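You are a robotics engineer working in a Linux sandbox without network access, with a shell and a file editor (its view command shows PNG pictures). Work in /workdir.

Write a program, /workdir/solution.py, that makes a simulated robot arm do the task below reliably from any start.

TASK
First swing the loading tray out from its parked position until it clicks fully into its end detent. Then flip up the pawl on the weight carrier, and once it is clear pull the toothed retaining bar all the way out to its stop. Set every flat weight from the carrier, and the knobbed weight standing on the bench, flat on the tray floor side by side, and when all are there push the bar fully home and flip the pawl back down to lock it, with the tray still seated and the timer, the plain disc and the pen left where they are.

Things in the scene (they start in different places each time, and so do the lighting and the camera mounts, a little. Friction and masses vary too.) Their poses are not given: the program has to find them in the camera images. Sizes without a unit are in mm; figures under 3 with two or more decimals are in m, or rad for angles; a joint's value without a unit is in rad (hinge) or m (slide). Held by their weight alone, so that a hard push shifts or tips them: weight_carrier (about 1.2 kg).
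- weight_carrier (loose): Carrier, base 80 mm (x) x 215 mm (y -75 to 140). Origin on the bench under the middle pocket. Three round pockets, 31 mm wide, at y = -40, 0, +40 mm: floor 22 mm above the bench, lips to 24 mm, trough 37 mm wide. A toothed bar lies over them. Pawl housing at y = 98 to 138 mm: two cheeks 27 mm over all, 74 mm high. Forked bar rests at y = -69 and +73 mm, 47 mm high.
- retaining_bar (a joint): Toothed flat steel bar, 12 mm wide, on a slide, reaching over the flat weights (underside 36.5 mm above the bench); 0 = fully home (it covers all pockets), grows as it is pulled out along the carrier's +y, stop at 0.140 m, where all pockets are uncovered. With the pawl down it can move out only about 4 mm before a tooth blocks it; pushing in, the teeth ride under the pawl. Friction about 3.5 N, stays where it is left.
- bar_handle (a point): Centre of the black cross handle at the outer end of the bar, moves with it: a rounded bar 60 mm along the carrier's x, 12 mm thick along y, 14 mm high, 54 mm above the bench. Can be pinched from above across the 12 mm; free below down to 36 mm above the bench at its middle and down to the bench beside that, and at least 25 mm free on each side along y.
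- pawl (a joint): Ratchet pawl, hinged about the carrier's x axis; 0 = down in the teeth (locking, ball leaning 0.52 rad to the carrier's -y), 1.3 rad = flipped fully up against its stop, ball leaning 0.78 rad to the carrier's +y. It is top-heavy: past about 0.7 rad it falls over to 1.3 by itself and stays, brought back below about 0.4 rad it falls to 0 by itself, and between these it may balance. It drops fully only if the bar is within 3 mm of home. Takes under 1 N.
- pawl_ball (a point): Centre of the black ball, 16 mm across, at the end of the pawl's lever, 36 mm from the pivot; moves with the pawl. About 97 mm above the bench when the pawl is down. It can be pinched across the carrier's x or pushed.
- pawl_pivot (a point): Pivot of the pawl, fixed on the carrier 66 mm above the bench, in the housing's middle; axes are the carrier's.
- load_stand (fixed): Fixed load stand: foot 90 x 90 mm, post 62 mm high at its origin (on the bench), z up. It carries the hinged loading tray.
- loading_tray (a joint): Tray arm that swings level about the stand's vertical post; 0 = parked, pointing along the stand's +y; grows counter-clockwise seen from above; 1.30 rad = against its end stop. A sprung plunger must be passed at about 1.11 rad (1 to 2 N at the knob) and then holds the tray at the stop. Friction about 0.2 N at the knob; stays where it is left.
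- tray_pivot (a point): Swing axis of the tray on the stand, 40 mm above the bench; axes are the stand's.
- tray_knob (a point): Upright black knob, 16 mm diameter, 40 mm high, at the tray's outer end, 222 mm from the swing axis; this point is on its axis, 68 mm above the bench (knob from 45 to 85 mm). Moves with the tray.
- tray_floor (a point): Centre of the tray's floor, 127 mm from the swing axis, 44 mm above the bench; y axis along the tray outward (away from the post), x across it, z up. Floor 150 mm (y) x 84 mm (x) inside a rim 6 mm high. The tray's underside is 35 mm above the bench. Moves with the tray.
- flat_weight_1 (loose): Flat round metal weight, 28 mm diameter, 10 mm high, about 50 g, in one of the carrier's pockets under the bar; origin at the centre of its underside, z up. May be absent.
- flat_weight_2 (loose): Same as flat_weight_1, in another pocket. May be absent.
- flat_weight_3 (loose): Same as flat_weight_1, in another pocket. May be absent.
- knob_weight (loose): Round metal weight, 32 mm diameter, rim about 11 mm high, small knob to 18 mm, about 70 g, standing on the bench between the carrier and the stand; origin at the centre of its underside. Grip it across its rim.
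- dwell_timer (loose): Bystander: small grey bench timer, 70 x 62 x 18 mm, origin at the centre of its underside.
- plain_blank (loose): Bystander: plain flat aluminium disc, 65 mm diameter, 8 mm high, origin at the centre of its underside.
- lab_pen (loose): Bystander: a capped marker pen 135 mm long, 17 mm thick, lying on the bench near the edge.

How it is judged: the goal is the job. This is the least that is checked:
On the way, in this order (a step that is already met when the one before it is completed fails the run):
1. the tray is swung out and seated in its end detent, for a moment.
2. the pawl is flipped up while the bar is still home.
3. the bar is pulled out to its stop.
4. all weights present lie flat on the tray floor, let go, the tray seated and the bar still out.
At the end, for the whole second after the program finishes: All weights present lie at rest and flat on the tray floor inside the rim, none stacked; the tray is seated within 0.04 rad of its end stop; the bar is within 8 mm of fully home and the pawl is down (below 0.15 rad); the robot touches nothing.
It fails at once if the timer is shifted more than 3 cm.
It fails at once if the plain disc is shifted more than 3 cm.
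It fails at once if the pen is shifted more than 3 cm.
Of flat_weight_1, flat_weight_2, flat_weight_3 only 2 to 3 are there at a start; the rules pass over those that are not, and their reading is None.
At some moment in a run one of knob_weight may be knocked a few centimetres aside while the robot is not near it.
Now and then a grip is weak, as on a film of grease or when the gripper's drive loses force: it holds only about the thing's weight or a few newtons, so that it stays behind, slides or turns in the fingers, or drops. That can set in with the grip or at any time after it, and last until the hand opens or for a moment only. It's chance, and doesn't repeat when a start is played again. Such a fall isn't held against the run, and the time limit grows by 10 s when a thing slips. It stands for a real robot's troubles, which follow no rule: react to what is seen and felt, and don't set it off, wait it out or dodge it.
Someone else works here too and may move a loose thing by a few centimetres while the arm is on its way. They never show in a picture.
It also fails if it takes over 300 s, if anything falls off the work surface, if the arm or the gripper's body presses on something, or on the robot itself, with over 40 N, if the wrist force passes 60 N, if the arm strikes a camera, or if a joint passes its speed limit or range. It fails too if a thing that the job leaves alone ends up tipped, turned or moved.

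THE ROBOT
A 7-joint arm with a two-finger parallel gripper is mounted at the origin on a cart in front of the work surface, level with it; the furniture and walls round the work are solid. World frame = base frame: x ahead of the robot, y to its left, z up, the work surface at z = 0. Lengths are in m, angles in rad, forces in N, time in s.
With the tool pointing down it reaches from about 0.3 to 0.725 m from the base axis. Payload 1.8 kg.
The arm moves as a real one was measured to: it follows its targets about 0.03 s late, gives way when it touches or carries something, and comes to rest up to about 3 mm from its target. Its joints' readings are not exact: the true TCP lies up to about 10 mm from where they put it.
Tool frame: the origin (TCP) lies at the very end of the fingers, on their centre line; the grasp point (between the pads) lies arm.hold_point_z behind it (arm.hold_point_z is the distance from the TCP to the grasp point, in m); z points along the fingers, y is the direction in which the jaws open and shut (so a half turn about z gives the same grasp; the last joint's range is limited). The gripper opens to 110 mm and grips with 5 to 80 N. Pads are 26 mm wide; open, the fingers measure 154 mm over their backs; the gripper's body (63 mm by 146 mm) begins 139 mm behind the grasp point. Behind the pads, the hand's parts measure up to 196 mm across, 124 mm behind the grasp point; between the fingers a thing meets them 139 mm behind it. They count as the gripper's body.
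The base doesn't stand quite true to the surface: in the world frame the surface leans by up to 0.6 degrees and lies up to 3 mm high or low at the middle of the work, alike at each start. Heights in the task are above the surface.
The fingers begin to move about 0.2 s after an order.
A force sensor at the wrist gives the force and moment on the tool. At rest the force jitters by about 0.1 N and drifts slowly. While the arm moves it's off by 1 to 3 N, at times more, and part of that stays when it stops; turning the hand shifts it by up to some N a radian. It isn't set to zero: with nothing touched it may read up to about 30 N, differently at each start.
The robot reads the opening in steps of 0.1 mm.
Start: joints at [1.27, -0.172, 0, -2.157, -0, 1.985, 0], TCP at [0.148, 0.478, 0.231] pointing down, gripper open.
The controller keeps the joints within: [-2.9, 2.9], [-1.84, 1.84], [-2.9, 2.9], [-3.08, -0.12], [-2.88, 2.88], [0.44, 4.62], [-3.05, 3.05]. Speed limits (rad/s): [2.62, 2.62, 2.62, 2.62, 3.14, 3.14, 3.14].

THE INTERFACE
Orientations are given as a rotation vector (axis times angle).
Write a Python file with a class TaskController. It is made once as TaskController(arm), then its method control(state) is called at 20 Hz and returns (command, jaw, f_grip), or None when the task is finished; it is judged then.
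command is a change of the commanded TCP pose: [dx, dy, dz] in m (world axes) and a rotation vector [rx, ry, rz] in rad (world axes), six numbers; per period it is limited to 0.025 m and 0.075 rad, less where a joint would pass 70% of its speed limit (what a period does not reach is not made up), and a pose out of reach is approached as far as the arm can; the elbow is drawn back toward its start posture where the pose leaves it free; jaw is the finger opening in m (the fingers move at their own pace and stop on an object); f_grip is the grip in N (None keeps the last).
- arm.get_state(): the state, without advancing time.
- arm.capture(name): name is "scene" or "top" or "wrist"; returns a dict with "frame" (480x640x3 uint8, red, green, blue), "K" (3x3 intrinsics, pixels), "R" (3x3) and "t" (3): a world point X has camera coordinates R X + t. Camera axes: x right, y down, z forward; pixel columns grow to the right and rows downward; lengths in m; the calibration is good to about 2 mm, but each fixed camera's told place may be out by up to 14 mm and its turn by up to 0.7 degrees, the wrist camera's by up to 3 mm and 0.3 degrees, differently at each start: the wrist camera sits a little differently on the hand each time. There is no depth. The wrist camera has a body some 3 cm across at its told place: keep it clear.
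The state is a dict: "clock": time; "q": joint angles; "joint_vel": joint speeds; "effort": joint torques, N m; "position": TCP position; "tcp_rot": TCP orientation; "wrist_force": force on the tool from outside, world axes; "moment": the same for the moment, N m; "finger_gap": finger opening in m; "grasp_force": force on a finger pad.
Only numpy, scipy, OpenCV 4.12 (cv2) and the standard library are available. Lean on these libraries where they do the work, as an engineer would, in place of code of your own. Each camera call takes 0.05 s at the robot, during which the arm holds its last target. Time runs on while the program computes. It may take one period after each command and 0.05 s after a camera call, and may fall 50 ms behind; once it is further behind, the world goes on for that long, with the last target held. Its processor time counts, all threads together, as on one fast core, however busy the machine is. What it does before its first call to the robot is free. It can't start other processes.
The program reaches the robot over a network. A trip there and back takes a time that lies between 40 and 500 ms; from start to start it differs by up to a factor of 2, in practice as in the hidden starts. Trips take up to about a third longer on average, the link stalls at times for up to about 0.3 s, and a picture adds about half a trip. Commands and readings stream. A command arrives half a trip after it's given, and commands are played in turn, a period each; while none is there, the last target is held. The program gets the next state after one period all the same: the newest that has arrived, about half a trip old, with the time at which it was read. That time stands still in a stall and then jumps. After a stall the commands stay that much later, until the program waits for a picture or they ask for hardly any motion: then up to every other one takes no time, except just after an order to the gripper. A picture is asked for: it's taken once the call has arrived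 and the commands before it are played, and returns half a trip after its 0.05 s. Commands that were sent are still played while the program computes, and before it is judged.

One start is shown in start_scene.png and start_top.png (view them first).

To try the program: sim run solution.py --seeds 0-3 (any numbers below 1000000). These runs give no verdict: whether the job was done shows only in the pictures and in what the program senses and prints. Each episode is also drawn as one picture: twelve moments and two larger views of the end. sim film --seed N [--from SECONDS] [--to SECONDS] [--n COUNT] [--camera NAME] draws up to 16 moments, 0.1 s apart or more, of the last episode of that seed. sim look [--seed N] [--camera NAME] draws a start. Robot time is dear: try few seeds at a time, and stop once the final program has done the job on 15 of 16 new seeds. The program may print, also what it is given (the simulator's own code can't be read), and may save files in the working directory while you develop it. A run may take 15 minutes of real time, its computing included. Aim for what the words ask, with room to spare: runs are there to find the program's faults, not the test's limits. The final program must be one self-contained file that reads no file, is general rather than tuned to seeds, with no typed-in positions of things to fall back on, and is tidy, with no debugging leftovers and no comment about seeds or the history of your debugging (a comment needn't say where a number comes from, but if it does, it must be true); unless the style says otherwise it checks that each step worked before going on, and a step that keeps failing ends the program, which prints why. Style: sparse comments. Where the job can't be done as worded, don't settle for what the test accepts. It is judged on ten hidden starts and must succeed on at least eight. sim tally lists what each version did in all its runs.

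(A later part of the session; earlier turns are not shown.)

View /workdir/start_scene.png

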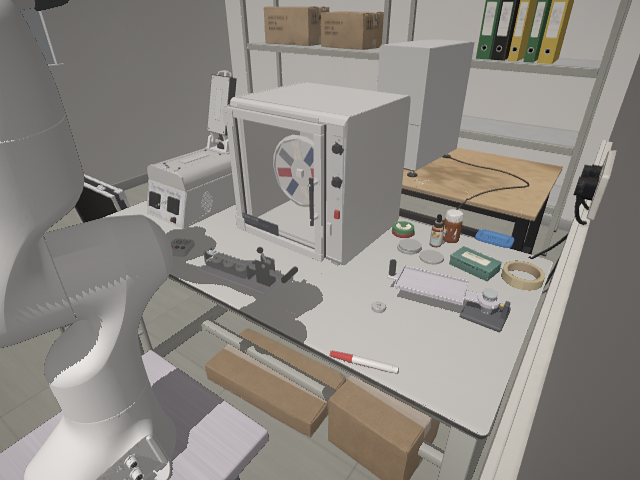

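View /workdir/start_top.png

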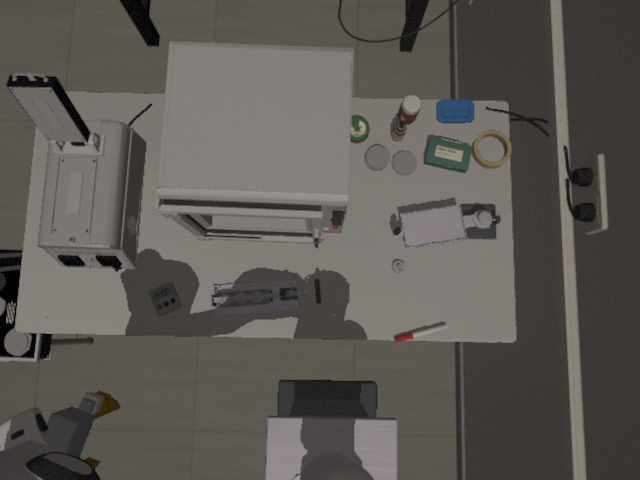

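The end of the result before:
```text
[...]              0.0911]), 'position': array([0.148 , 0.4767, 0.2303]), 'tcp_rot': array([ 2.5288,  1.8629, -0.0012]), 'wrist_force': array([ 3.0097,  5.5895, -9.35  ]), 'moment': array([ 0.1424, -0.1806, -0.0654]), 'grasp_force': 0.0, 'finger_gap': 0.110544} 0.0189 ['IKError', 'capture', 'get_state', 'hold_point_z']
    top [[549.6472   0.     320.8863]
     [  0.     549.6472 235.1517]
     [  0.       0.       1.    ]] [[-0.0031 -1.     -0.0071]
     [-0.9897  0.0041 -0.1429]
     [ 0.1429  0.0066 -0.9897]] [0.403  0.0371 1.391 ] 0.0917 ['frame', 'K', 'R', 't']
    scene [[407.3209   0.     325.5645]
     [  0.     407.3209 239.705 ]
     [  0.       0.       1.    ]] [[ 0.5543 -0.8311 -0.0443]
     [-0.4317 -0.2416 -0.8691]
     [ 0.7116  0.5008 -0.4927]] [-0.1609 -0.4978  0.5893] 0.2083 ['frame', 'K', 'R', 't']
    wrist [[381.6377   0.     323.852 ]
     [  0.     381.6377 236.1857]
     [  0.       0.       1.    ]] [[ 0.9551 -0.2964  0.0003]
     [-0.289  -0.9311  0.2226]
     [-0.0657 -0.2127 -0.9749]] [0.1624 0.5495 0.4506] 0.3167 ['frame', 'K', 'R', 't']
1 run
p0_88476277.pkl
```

```bash
cd /workdir; cat > u.py <<'E'
import numpy as np,cv2,pickle,glob
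np.set_printoptions(precision=4,suppress=True,linewidth=150)
def proj(v,X):
    c=np.asarray(X,float)@v['R'].T+v['t']; c=c@v['K'].T; return c[...,:2]/c[...,2:]
def back(v,p,z):
    C=-v['R'].T@v['t']; d=v['R'].T@np.linalg.solve(v['K'],[p[0],p[1],1]); return C+d*(z-C[2])/d[2]
def tri(vs,ps):
    A=0;b=0
    for v,p in zip(vs,ps):
        C=-v['R'].T@v['t']; d=v['R'].T@np.linalg.solve(v['K'],[p[0],p[1],1]); d/=np.linalg.norm(d)
        M=np.eye(3)-np.outer(d,d); A=A+M;b=b+M@C
    return np.linalg.solve(A,b)
E
python3 -c "
from u import *
o=pickle.load(open(glob.glob('d/p0*')[0],'rb'))
v=o['top']
for n,p,z in [('handle',(400,362),.054),('ball',(328,362),.097),('knob',(541,198),.08),('post',(713,160),.062),('kw',(563,272),.01),('cab fl',(165,237),0),('cab fr',(410,243),0),('door handle',(403,248),.05),('timer',(95,335),.018),('pen',(580,435),.01),('pen2',(682,402),.01),('c1',(188,333),.01),('c2',(359,395),.01),('disc',(580,80),.008),('edge',(805,430),0)]:
    print(n,back(v,(p[0]/2+120,p[1]/2+120),z))
cv2.imwrite('m.png',np.hstack([cv2.resize(o[c]['frame'][...,::-1],None,fx=1.5,fy=1.5) for c in ('top','scene')]))
"
```

View /workdir/m.png

```text
handle [0.4353 0.0486 0.054 ]
ball [0.4345 0.1324 0.097 ]
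knob [ 0.631  -0.1227  0.08  ]
post [ 0.6807 -0.3373  0.062 ]
kw [ 0.5484 -0.1569  0.01  ]
cab fl [0.5964 0.3493 0.    ]
cab fr [0.5874 0.0359 0.    ]
door handle [0.5746 0.0445 0.05  ]
timer [0.4708 0.4292 0.018 ]
pen [ 0.3461 -0.173   0.01  ]
pen2 [ 0.386  -0.3003  0.01  ]
c1 [0.4733 0.3148 0.01  ]
c2 [0.3958 0.1    0.01  ]
disc [ 0.7984 -0.1852  0.008 ]
edge [ 0.351 -0.454  0.   ]
```

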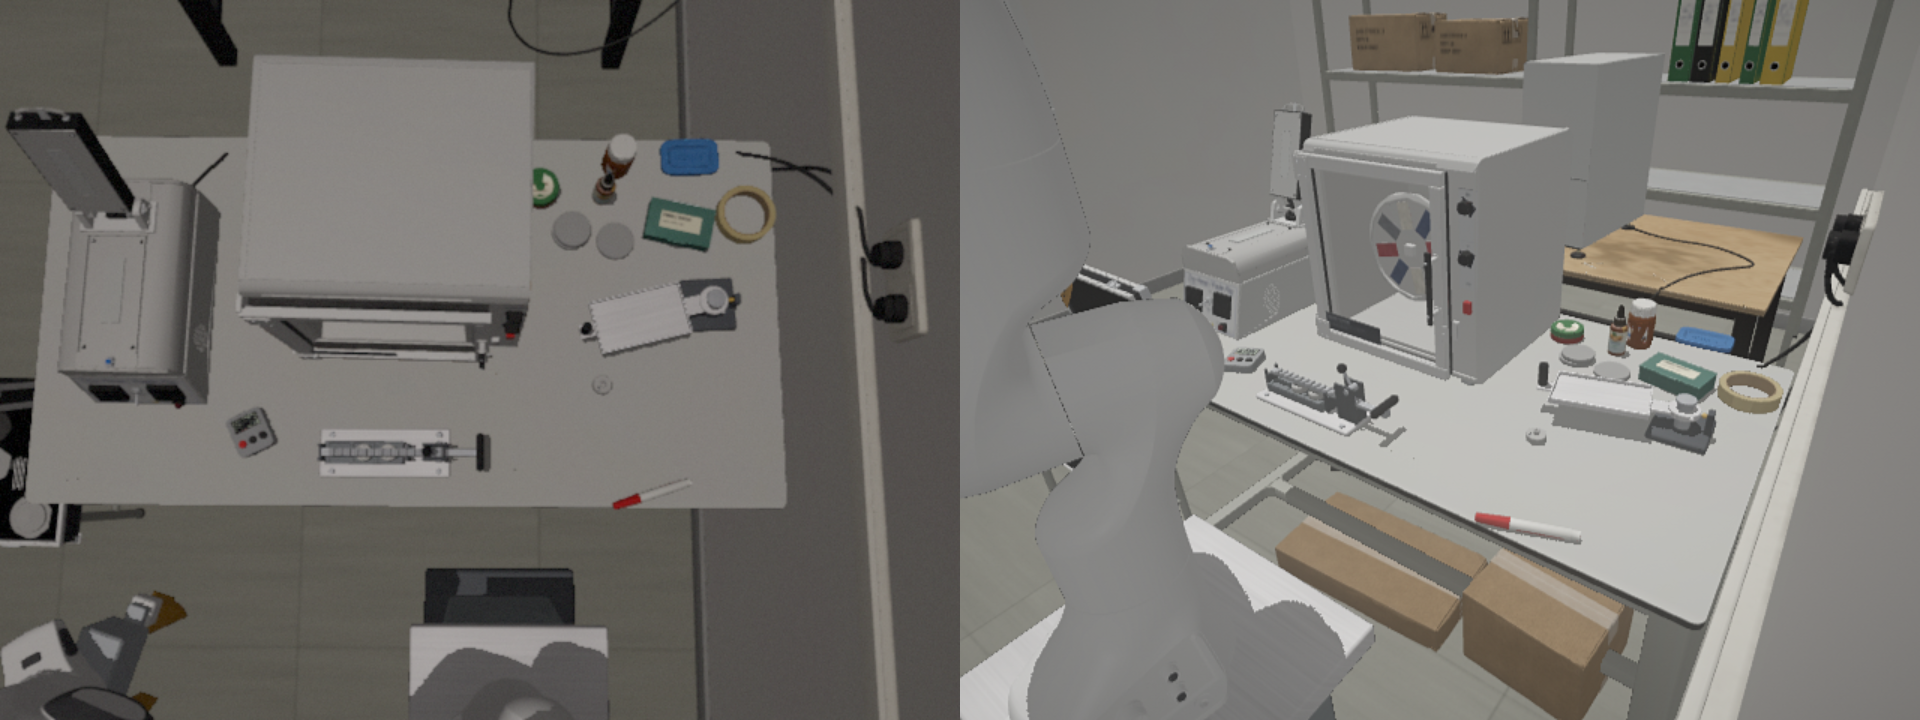

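```bash
cd /workdir; cat > base.py <<'E'
import numpy as np,pickle,time
from scipy.spatial.transform import Rotation as Rot
np.set_printoptions(precision=4,suppress=True,linewidth=150)
def down(yaw): return Rot.from_euler('z',yaw)*Rot.from_euler('x',np.pi)
class Base:
    def __init__(s,arm): s.arm=arm; s.g=None; s.pics=[]; s.log=[]
    def control(s,st):
        s.st=st
        if s.g is None:
            s.p=st['position'].copy(); s.r=Rot.from_rotvec(st['tcp_rot']); s.jaw=.11; s.f=20; s.g=s.run()
        s.log.append(dict(st,cmd=s.p.copy()))
        try: c=next(s.g)
        except StopIteration:
            pickle.dump((s.pics,s.log),open('d/%s.pkl'%s.name,'wb')); return None
        return c,s.jaw,s.f
    def step(s,p,r):
        c=np.r_[p-s.p,(r*s.r.inv()).as_rotvec()]; s.p=p; s.r=r; return c
    def wait(s,t):
        for _ in range(int(t*20)): yield np.zeros(6)
    def move(s,p,yaw,v=.2):
        p0,r0=s.p,s.r; p=np.array(p,float); w=(down(yaw)*r0.inv()).as_rotvec()
        n=int(20*max(1.5*np.linalg.norm(p-p0)/v,1.5*np.linalg.norm(w)/1.1,.5))
        for i in range(1,n+1):
            u=i/n;u=u*u*(3-2*u); yield s.step(p0+u*(p-p0),Rot.from_rotvec(u*w)*r0)
    def snap(s,c='wrist'):
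        yield from s.wait(.6)
        v=s.arm.capture(c); v['st']=st=s.arm.get_state(); v['name']=c; s.pics.append(v)
        R=Rot.from_rotvec(st['tcp_rot'])
        print(len(s.pics)-1,round(st['clock'],2),s.p,(st['position']-s.p)*1e3,(R*s.r.inv()).as_rotvec(),R.inv().apply(-v['R'].T@v['t']-st['position']),st['wrist_force'])
E
cat base.py > p1.py; cat >> p1.py <<'E'
class TaskController(Base):
    name='p1'
    def run(s):
        h=np.pi/2
        for j in (.11,.05,.028,0):
            s.jaw=j; yield from s.wait(.8); yield from s.snap()
        s.jaw=.08
        for p,y in [((.42,.2,.16),h),((.435,.24,.12),h),((.40,.2,.14),0),((.40,.1,.14),0),((.435,.12,.12),0),((.435,.24,.12),-h),((.435,.28,.07),-h),((.435,.24,.06),-h),((.435,.24,.16),-h),((.43,-.12,.16),-h),((.55,-.15,.15),-h),((.55,-.157,.06),-h),((.55,-.15,.13),-h),((.63,-.13,.13),-h),((.63,-.2,.13),-h),((.6,-.25,.13),0)]:
            yield from s.move(p,y); yield from s.snap()
            if p in((.435,.12,.12),(.63,-.13,.13),(.435,.24,.06)): yield from s.snap('scene')
E
sim run p1.py --seeds 0
cat > mont.py <<'E'
from u import *
import sys
P,L=pickle.load(open('d/%s.pkl'%sys.argv[1],'rb'))
ids=eval(sys.argv[2]); n=int(sys.argv[3]); f=float(sys.argv[4]) if len(sys.argv)>4 else 1
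I=[]
for i in ids:
    m=cv2.resize(P[i]['frame'][...,::-1],None,fx=f,fy=f,interpolation=cv2.INTER_CUBIC); cv2.putText(m,str(i),(5,25),0,.8,(0,0,255),2); I.append(m)
while len(I)%n: I.append(I[0]*0)
cv2.imwrite(sys.argv[5] if len(sys.argv)>5 else 'm.png',np.vstack([np.hstack(I[k:k+n]) for k in range(0,len(I),n)]))
E
python3 mont.py p1 'range(12)' 3; python3 mont.py p1 'range(12,23)' 3 1 m2.png
```

View /workdir/m.png

View /workdir/m2.png

```text
seed 0: ran (40.28 s, 0.05 s of it while the program computed)
  peaks (forces smoothed over 0.04 s; joint_speed as a share of its limit): {'wrist_N': 2.98, 'joint_speed': 0.4}
  printed:
    0 1.5 [0.148  0.4767 0.2303] [0.0004 0.0028 0.0005] [0. 0. 0.] [ 0.0736 -0.0078 -0.2203] [ 2.9265  5.5995 -9.37  ]
    1 3.02 [0.148  0.4767 0.2303] [ 0.001   0.0001 -0.0026] [0. 0. 0.] [ 0.0736 -0.0078 -0.2203] [ 3.0231  5.4749 -9.2596]
    2 4.53 [0.148  0.4767 0.2303] [ 0.0009  0.0004 -0.001 ] [0. 0. 0.] [ 0.0736 -0.0078 -0.2203] [ 3.0254  5.7612 -9.6118]
    3 6.05 [0.148  0.4767 0.2303] [ 0.0025  0.0014 -0.0022] [0. 0. 0.] [ 0.0736 -0.0078 -0.2203] [ 3.0537  5.5573 -9.3361]
    4 9.78 [0.42 0.2  0.16] [ 0.0185 -0.4004  0.6424] [-0.0009 -0.0019 -0.0017] [ 0.0737 -0.0079 -0.2203] [ 0.632   5.5125 -9.3642]
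    5 10.98 [0.435 0.24  0.12 ] [ 0.7585 -0.4046  0.4794] [-0.0014 -0.0023 -0.0012] [ 0.0735 -0.0077 -0.2203] [ 1.0188  5.8141 -9.2023]
    6 13.8 [0.4  0.2  0.14] [ 1.0967  0.2577 -0.236 ] [-0.0014 -0.002   0.0005] [ 0.0736 -0.0078 -0.2203] [ 8.5896 -0.5318 -9.3339]
    7 15.27 [0.4  0.1  0.14] [0.6057 0.1845 0.2819] [-0.0019 -0.0027 -0.0017] [ 0.0735 -0.0079 -0.2203] [ 8.599  -0.6388 -9.3019]
    8 16.51 [0.435 0.12  0.12 ] [ 0.4056 -0.0902  0.1309] [-0.0023 -0.0016 -0.0007] [ 0.0736 -0.0078 -0.2203] [ 8.6337 -0.2979 -9.3682]
    9 17.23 [0.435 0.12  0.12 ] [ 0.4127 -0.0637  0.1811] [-0.0026 -0.0018 -0.0017] [-0.5944  0.62   -0.4686] [ 8.7169 -0.5764 -9.3923]
    10 20.04 [0.435 0.24  0.12 ] [-0.1217  1.0691  0.2817] [ 0.0033 -0.0007 -0.0004] [ 0.0736 -0.0078 -0.2203] [ 2.3928 -8.3934 -9.001 ]
    11 21.26 [0.435 0.28  0.07 ] [0.1296 0.6615 0.4574] [ 0.0003  0.     -0.0018] [ 0.0737 -0.0079 -0.2203] [ 2.603  -8.5572 -9.1384]
    12 22.48 [0.435 0.24  0.06 ] [ 0.2706  0.1167 -0.1798] [-0.0021 -0.0001 -0.0003] [ 0.0735 -0.0078 -0.2203] [ 2.6301 -8.3604 -9.2681]
    13 23.19 [0.435 0.24  0.06 ] [ 0.3065  0.0342 -0.1905] [-0.0024 -0.0002 -0.0006] [ 0.7394  0.5957 -0.5278] [ 2.5164 -8.5009 -9.121 ]
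    14 24.66 [0.435 0.24  0.16 ] [0.0769 0.103  0.0727] [-0.0021 -0.0002 -0.0022] [ 0.0736 -0.0078 -0.2203] [ 2.6158 -8.3423 -9.058 ]
    15 28.28 [ 0.43 -0.12  0.16] [-1.0941  0.7142  0.4217] [-0.0018  0.0011 -0.0019] [ 0.0735 -0.0078 -0.2203] [ 1.8988 -8.3562 -9.1713]
    16 30.12 [ 0.55 -0.15  0.15] [ 0.6465  1.0245 -0.3674] [ 0.0006 -0.0004 -0.002 ] [ 0.0735 -0.0078 -0.2203] [ 2.4061 -8.2186 -9.2907]
    17 31.62 [ 0.55  -0.157  0.06 ] [ 0.3271  1.2104 -0.0174] [ 0.0007 -0.0011 -0.0014] [ 0.0735 -0.0078 -0.2203] [ 2.4354 -8.4015 -9.1333]
    18 32.84 [ 0.55 -0.15  0.13] [ 0.5684  1.2422 -0.3042] [ 0.0018 -0.0012 -0.0001] [ 0.0736 -0.0078 -0.2203] [ 2.4014 -8.6217 -9.3252]
    19 34.16 [ 0.63 -0.13  0.13] [ 0.7211  1.2515 -0.284 ] [ 0.0016 -0.0004 -0.0004] [ 0.0736 -0.0078 -0.2203] [ 2.3612 -8.5171 -9.1323]
    20 34.88 [ 0.63 -0.13  0.13] [ 0.7045  1.2024 -0.2936] [ 0.0017 -0.0004 -0.0001] [ 0.3683  0.7914 -0.4605] [ 2.4988 -8.2655 -8.9986]
    21 36.09 [ 0.63 -0.2   0.13] [ 0.7678  0.991  -0.5664] [-0.0007 -0.0012 -0.0012] [ 0.0735 -0.0078 -0.2203] [ 2.4263 -8.3689 -8.8289]
    22 38.91 [ 0.6  -0.25  0.13] [ 0.2439 -0.1164 -0.2374] [-0.0018  0.0012 -0.0017] [ 0.0736 -0.0078 -0.2203] [ 8.989  -0.7129 -9.5225]
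seed 0 drawn, picture: /workdir/pics/film_2_0.png
1 run
```

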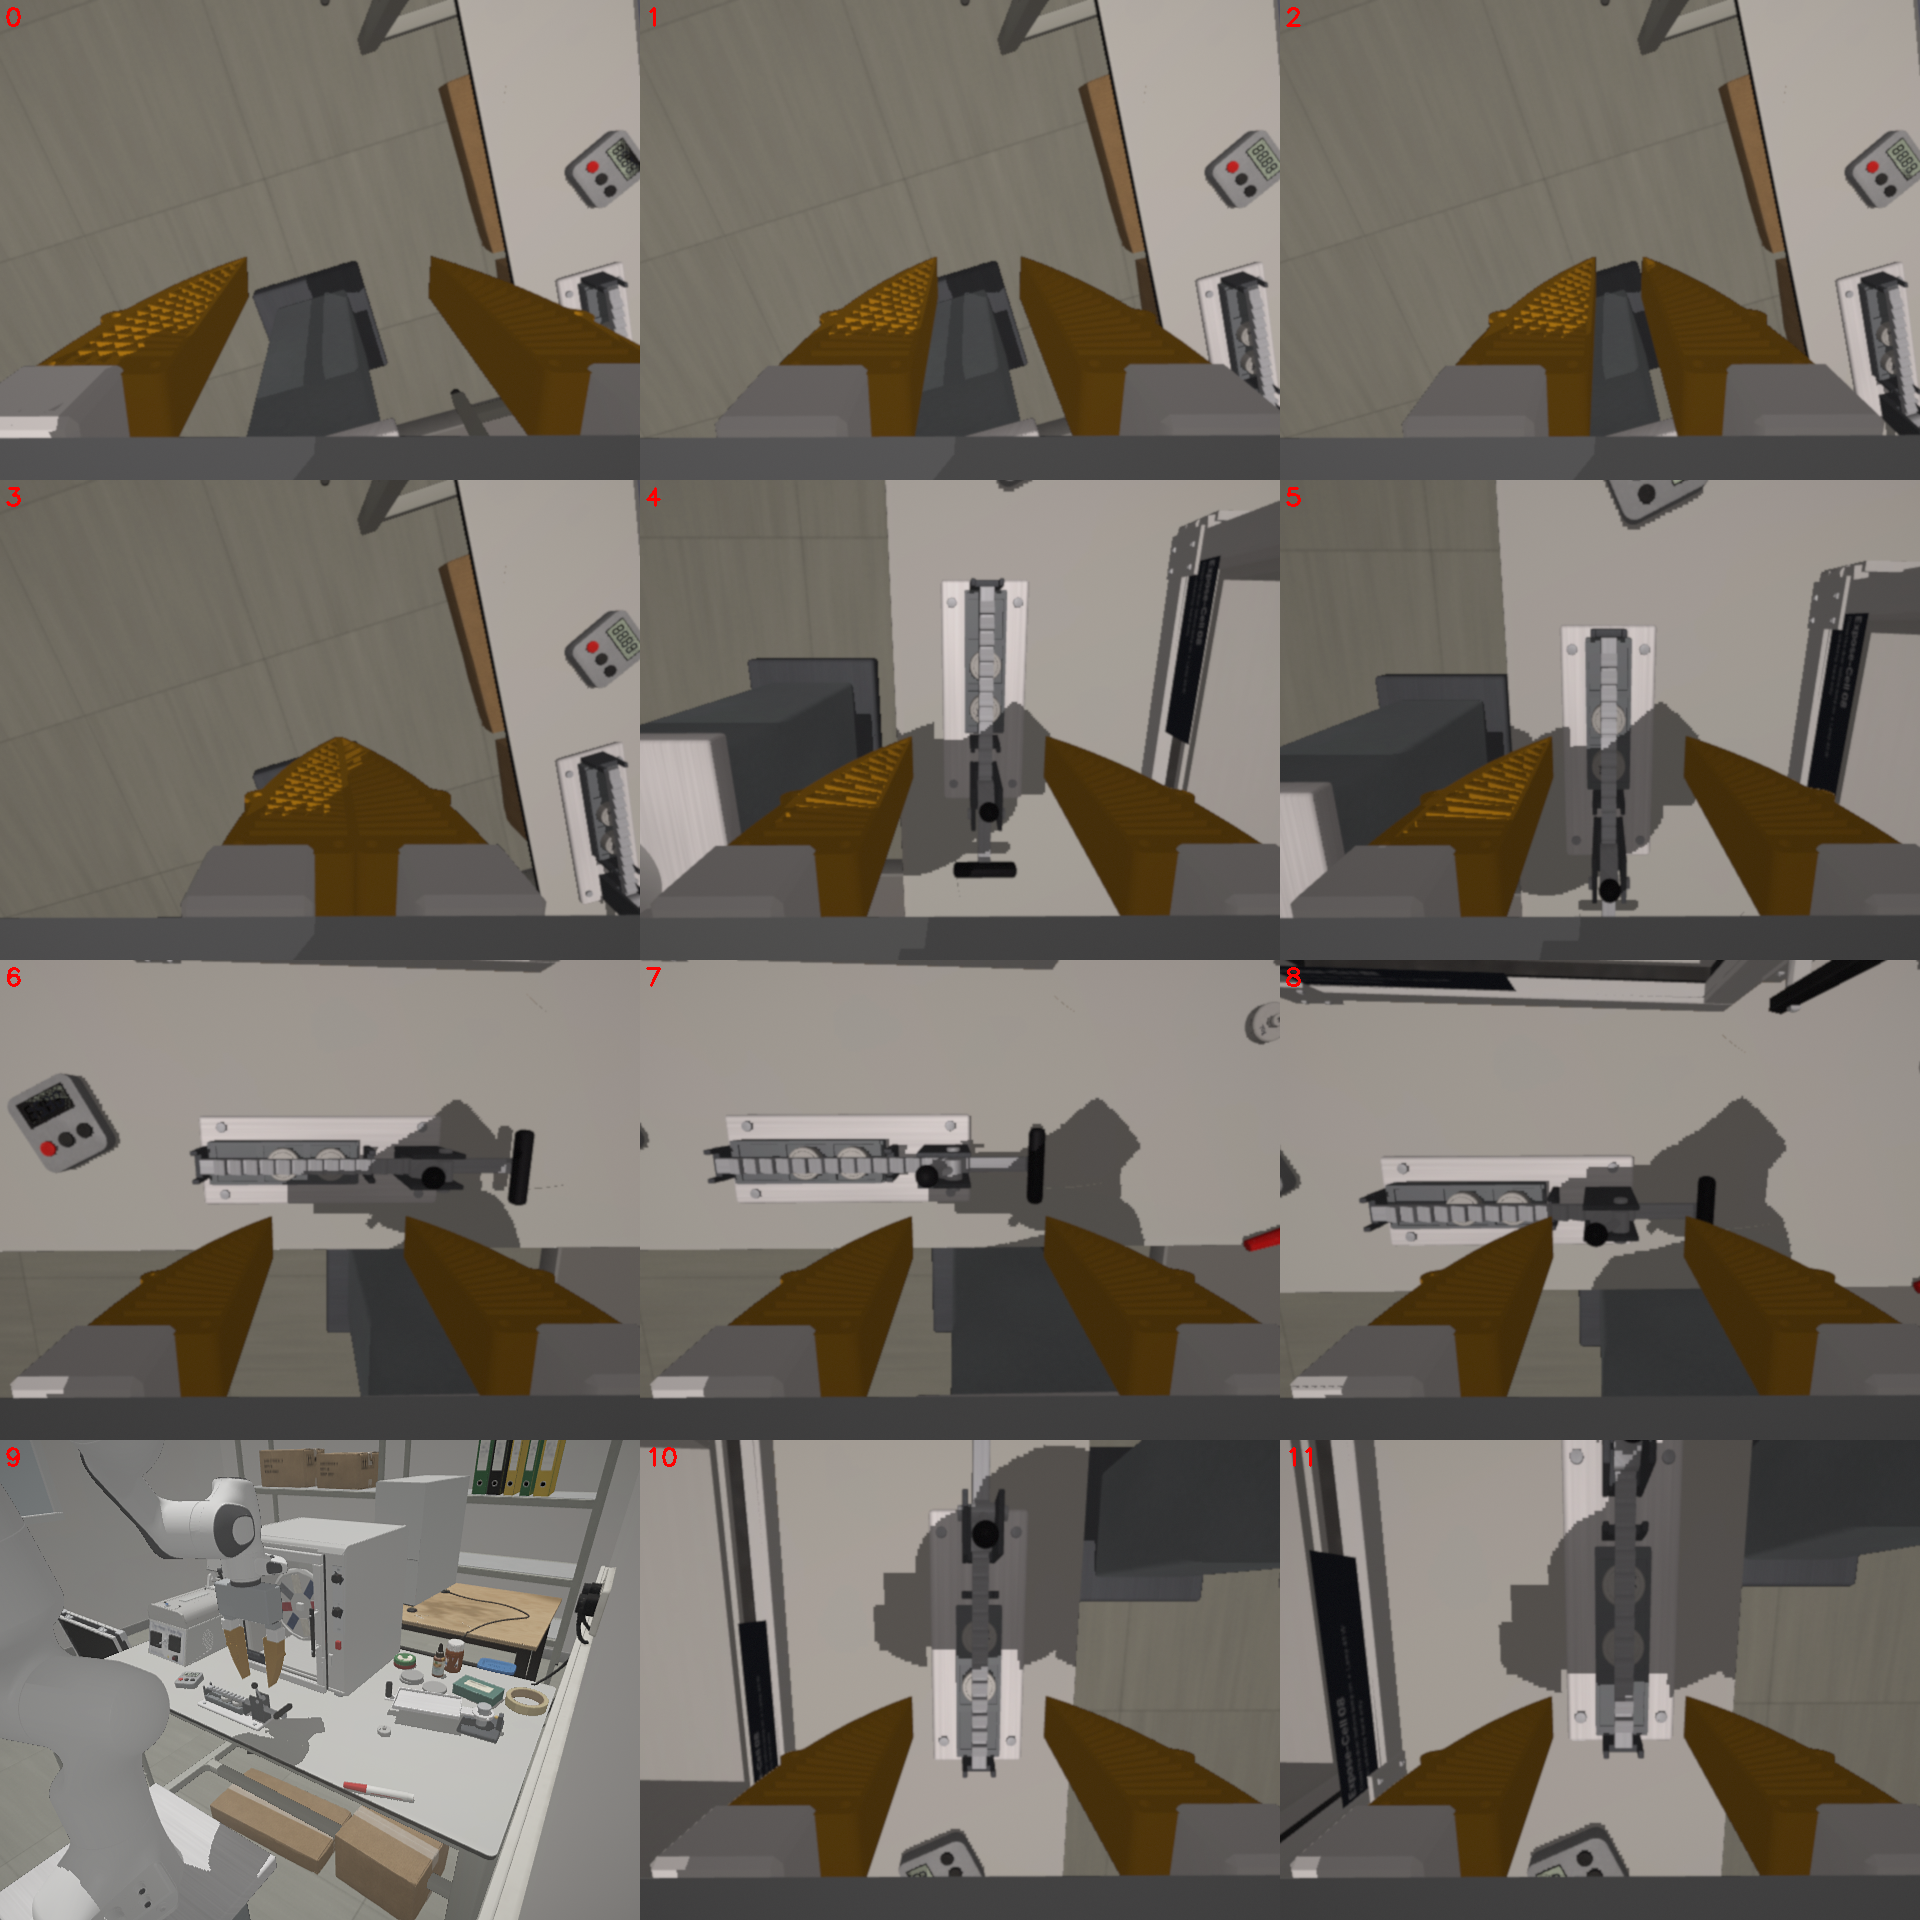

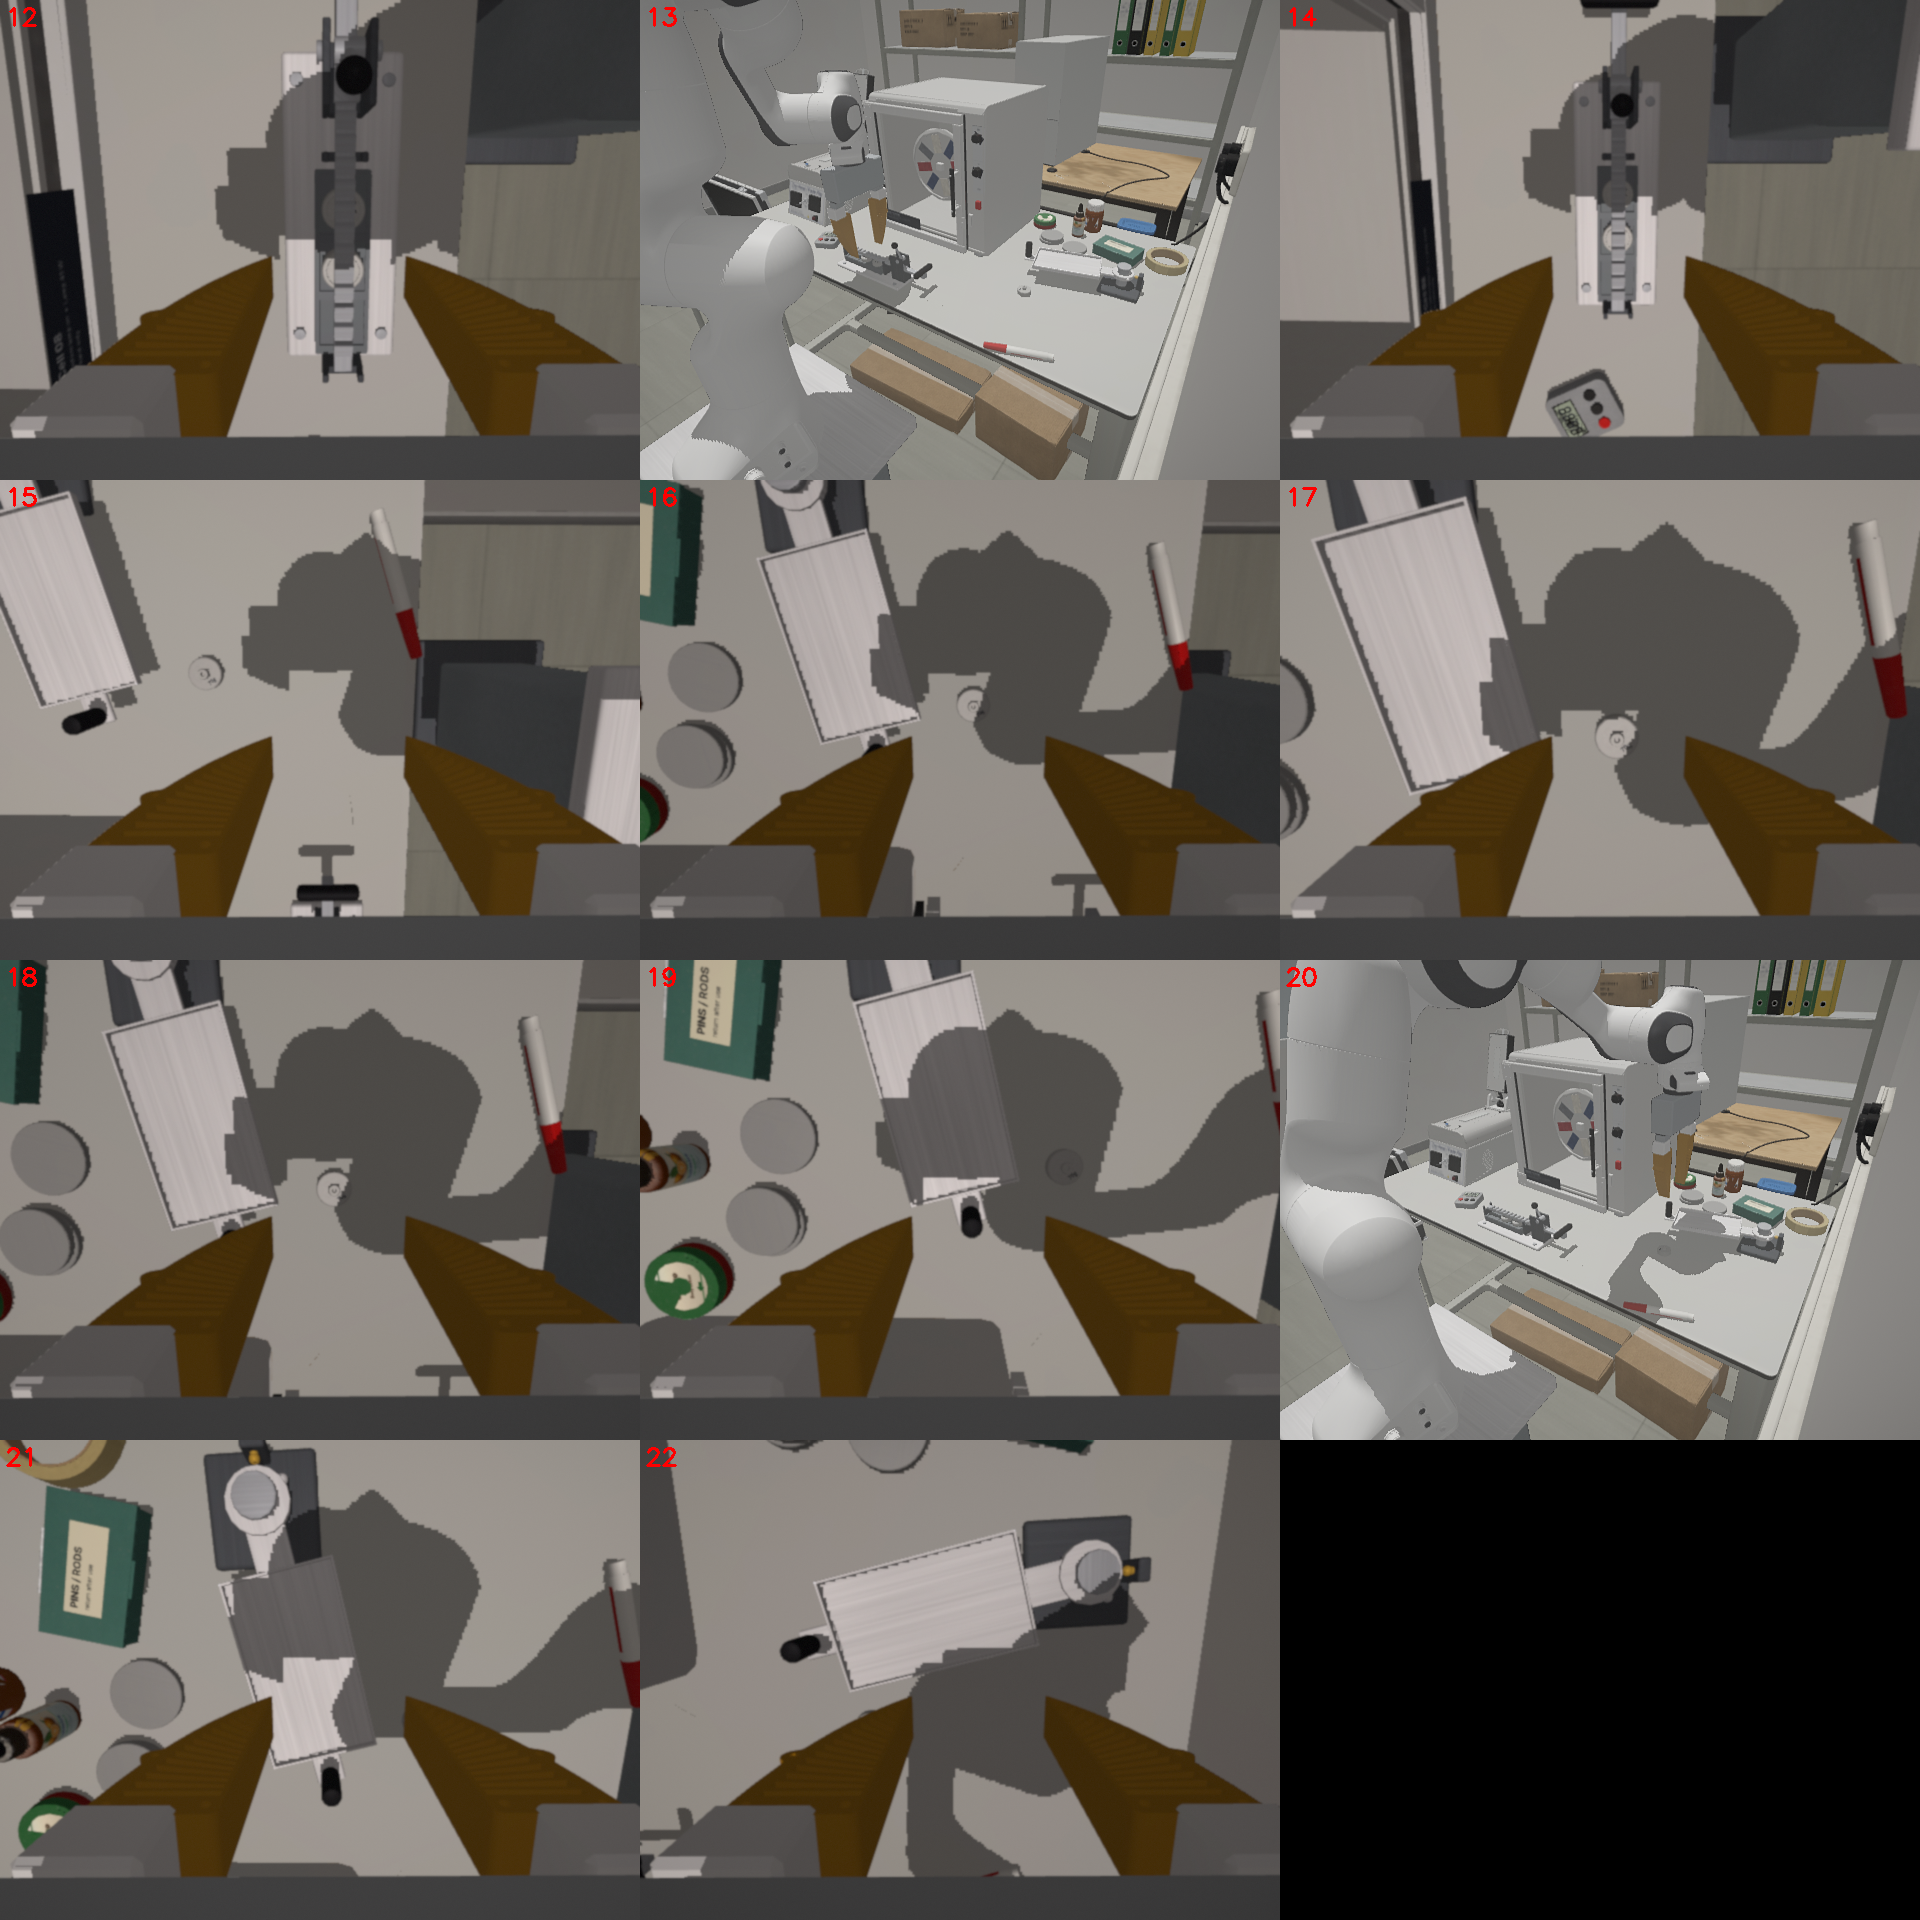

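```bash
cd /workdir; cat > a.py <<'E'
from u import *
from scipy.spatial.transform import Rotation as Rot
P,L=pickle.load(open('d/p1.pkl','rb'))
def cr(i,x,y,w=60):
    m=P[i]['frame'][y-w:y+w,x-w:x+w,::-1].astype(float); m=(m/m.max())**.7*255
    return cv2.resize(m.astype('u1'),(600,600),interpolation=cv2.INTER_CUBIC)
cv2.imwrite('m.png',np.vstack([np.hstack([cr(12,342,300),cr(8,160,245),cr(6,290,200)]),np.hstack([cr(17,336,256),cr(19,424,206),cr(2,340,280)])]))
for i in range(4):
    v=P[i];st=v['st'];R=Rot.from_rotvec(st['tcp_rot']);g=st['finger_gap']
    print(g,proj(v,st['position']+R.apply([[x,y,0] for x in(.013,-.013) for y in(-g/2,g/2)])).ravel())
def blob(i,p):
    g=P[i]['frame'].max(2); m=cv2.morphologyEx((g<22).astype('u1'),cv2.MORPH_OPEN,np.ones((5,5)))
    n,l,s,c=cv2.connectedComponentsWithStats(m); k=np.argmin(np.linalg.norm(c-p,axis=1)); return c[k],s[k]
for name,z,ob in [('ball',.097,{4:(349,332),5:(329,410),6:(433,217),7:(287,216),10:(345,93),12:(354,75),14:(342,104)}),('handle',.054,{4:(345,390),6:(521,207),7:(396,205)}),('knob',.066,{15:(84,241),19:(331,262),21:(331,346),22:(160,208)})]:
    ps=[blob(i,p)[0] for i,p in ob.items()]
    for (i,q),p in zip(ob.items(),ps): print(name,i,back(P[i],p,z),blob(i,q)[1],P[i]['frame'][q[1],q[0]])
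    print(tri([P[i] for i in ob],ps))
print(P[12]['frame'][75,315:385,1]);print(P[19]['frame'][206,398:450].T)
print([(round(l['clock'],2),round(l['finger_gap'],4)) for l in L[27:50]])
E
python3 a.py
```

View /workdir/m.png

```text
0.10998000000000001 [244.8419 253.3104 428.7331 253.3178 246.7827 294.2403 426.1464 294.2425]
0.050055 [294.9479 253.3148 378.6406 253.3185 295.6548 294.2426 377.2871 294.2439]
0.028059000000000004 [313.3375 253.316  360.2528 253.318  313.5917 294.2436 359.352  294.2442]
0.00042300000000000004 [336.4438 253.314  337.151  253.314  336.1291 294.2408 336.8189 294.2408]
ball 4 [0.4327 0.1295 0.097 ] [340 323  19  18 274] [13 11 14]
ball 5 [0.4323 0.1273 0.097 ] [321 400  20  21 336] [10 10 12]
ball 6 [0.428  0.1317 0.097 ] [422 208  22  21 387] [13 14 14]
ball 7 [0.43   0.1308 0.097 ] [283 207  15  18 155] [28 27 26]
ball 10 [0.4296 0.1348 0.097 ] [333  81  26  26 541] [18 18 18]
ball 12 [0.4293 0.1339 0.097 ] [ 337   56   35   38 1071] [13 12 12]
ball 14 [0.4296 0.1357 0.097 ] [332  95  21  21 371] [14 13 15]
[0.4307 0.1342 0.105 ]
handle 4 [0.4273 0.0492 0.054 ] [315 383  59  13 463] [26 25 26]
handle 6 [0.4311 0.0525 0.054 ] [510 171  15  71 503] [23 23 24]
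handle 7 [0.4227 0.0497 0.054 ] [388 186  16  57 754] [9 8 9]
[0.4271 0.0508 0.0548]
knob 15 [ 0.634  -0.1203  0.066 ] [ 76 229  29  20 400] [12 11 11]
knob 19 [ 0.6336 -0.1237  0.066 ] [323 247  16  14 183] [32 31 31]
knob 21 [ 0.6335 -0.122   0.066 ] [323 328  16  23 322] [ 9  9 10]
knob 22 [ 0.6333 -0.1252  0.066 ] [155 196  24  21 353] [11  9  9]
[ 0.6335 -0.1227  0.0657]
[116 106  98  97  96  93  82  58  38  36  36  37  35  35  32  33  35  36  44  58  50  28  12  10  12  10  10  10  10  11   8  12  12  11  10  11  10
  10  11  12  13  14  11  10  12   8  12   8  10   9  10   8  10  11  10  11  14  24  31  34  34  44  69  89  98  99  98  95  89  84]
[[80 81 80 80 81 79 76 69 65 66 71 73 75 76 75 75 75 76 75 75 76 74 71 68 69 73 74 75 74 74 72 72 74 74 76 75 74 74 74 74 74 75 74 74 74 77 80 81 81
  81 80 81]
 [77 78 77 77 78 77 74 66 62 63 68 71 72 73 72 73 72 72 72 72 72 71 68 65 66 70 72 73 71 71 69 69 70 71 72 71 71 71 71 71 71 71 71 71 71 74 78 78 79
  78 78 77]
 [74 74 74 74 74 73 71 64 60 61 65 68 70 71 70 70 70 71 70 70 70 69 66 63 65 67 69 70 69 69 67 68 69 68 70 70 70 69 70 69 70 69 69 69 69 72 74 74 75
  75 74 74]]
[(1.33, 0.11), (1.38, 0.11), (1.55, 0.11), (1.6, 0.11), (1.65, 0.11), (1.7, 0.11), (1.75, 0.1094), (1.8, 0.0984), (1.85, 0.0809), (1.9, 0.0626), (1.95, 0.0544), (2.0, 0.0515), (2.05, 0.0505), (2.1, 0.0502), (2.15, 0.0501), (2.2, 0.0501), (2.25, 0.0501), (2.3, 0.0501), (2.35, 0.0501), (2.4, 0.0501), (2.45, 0.0501), (2.49, 0.0501), (2.55, 0.0501)]
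```

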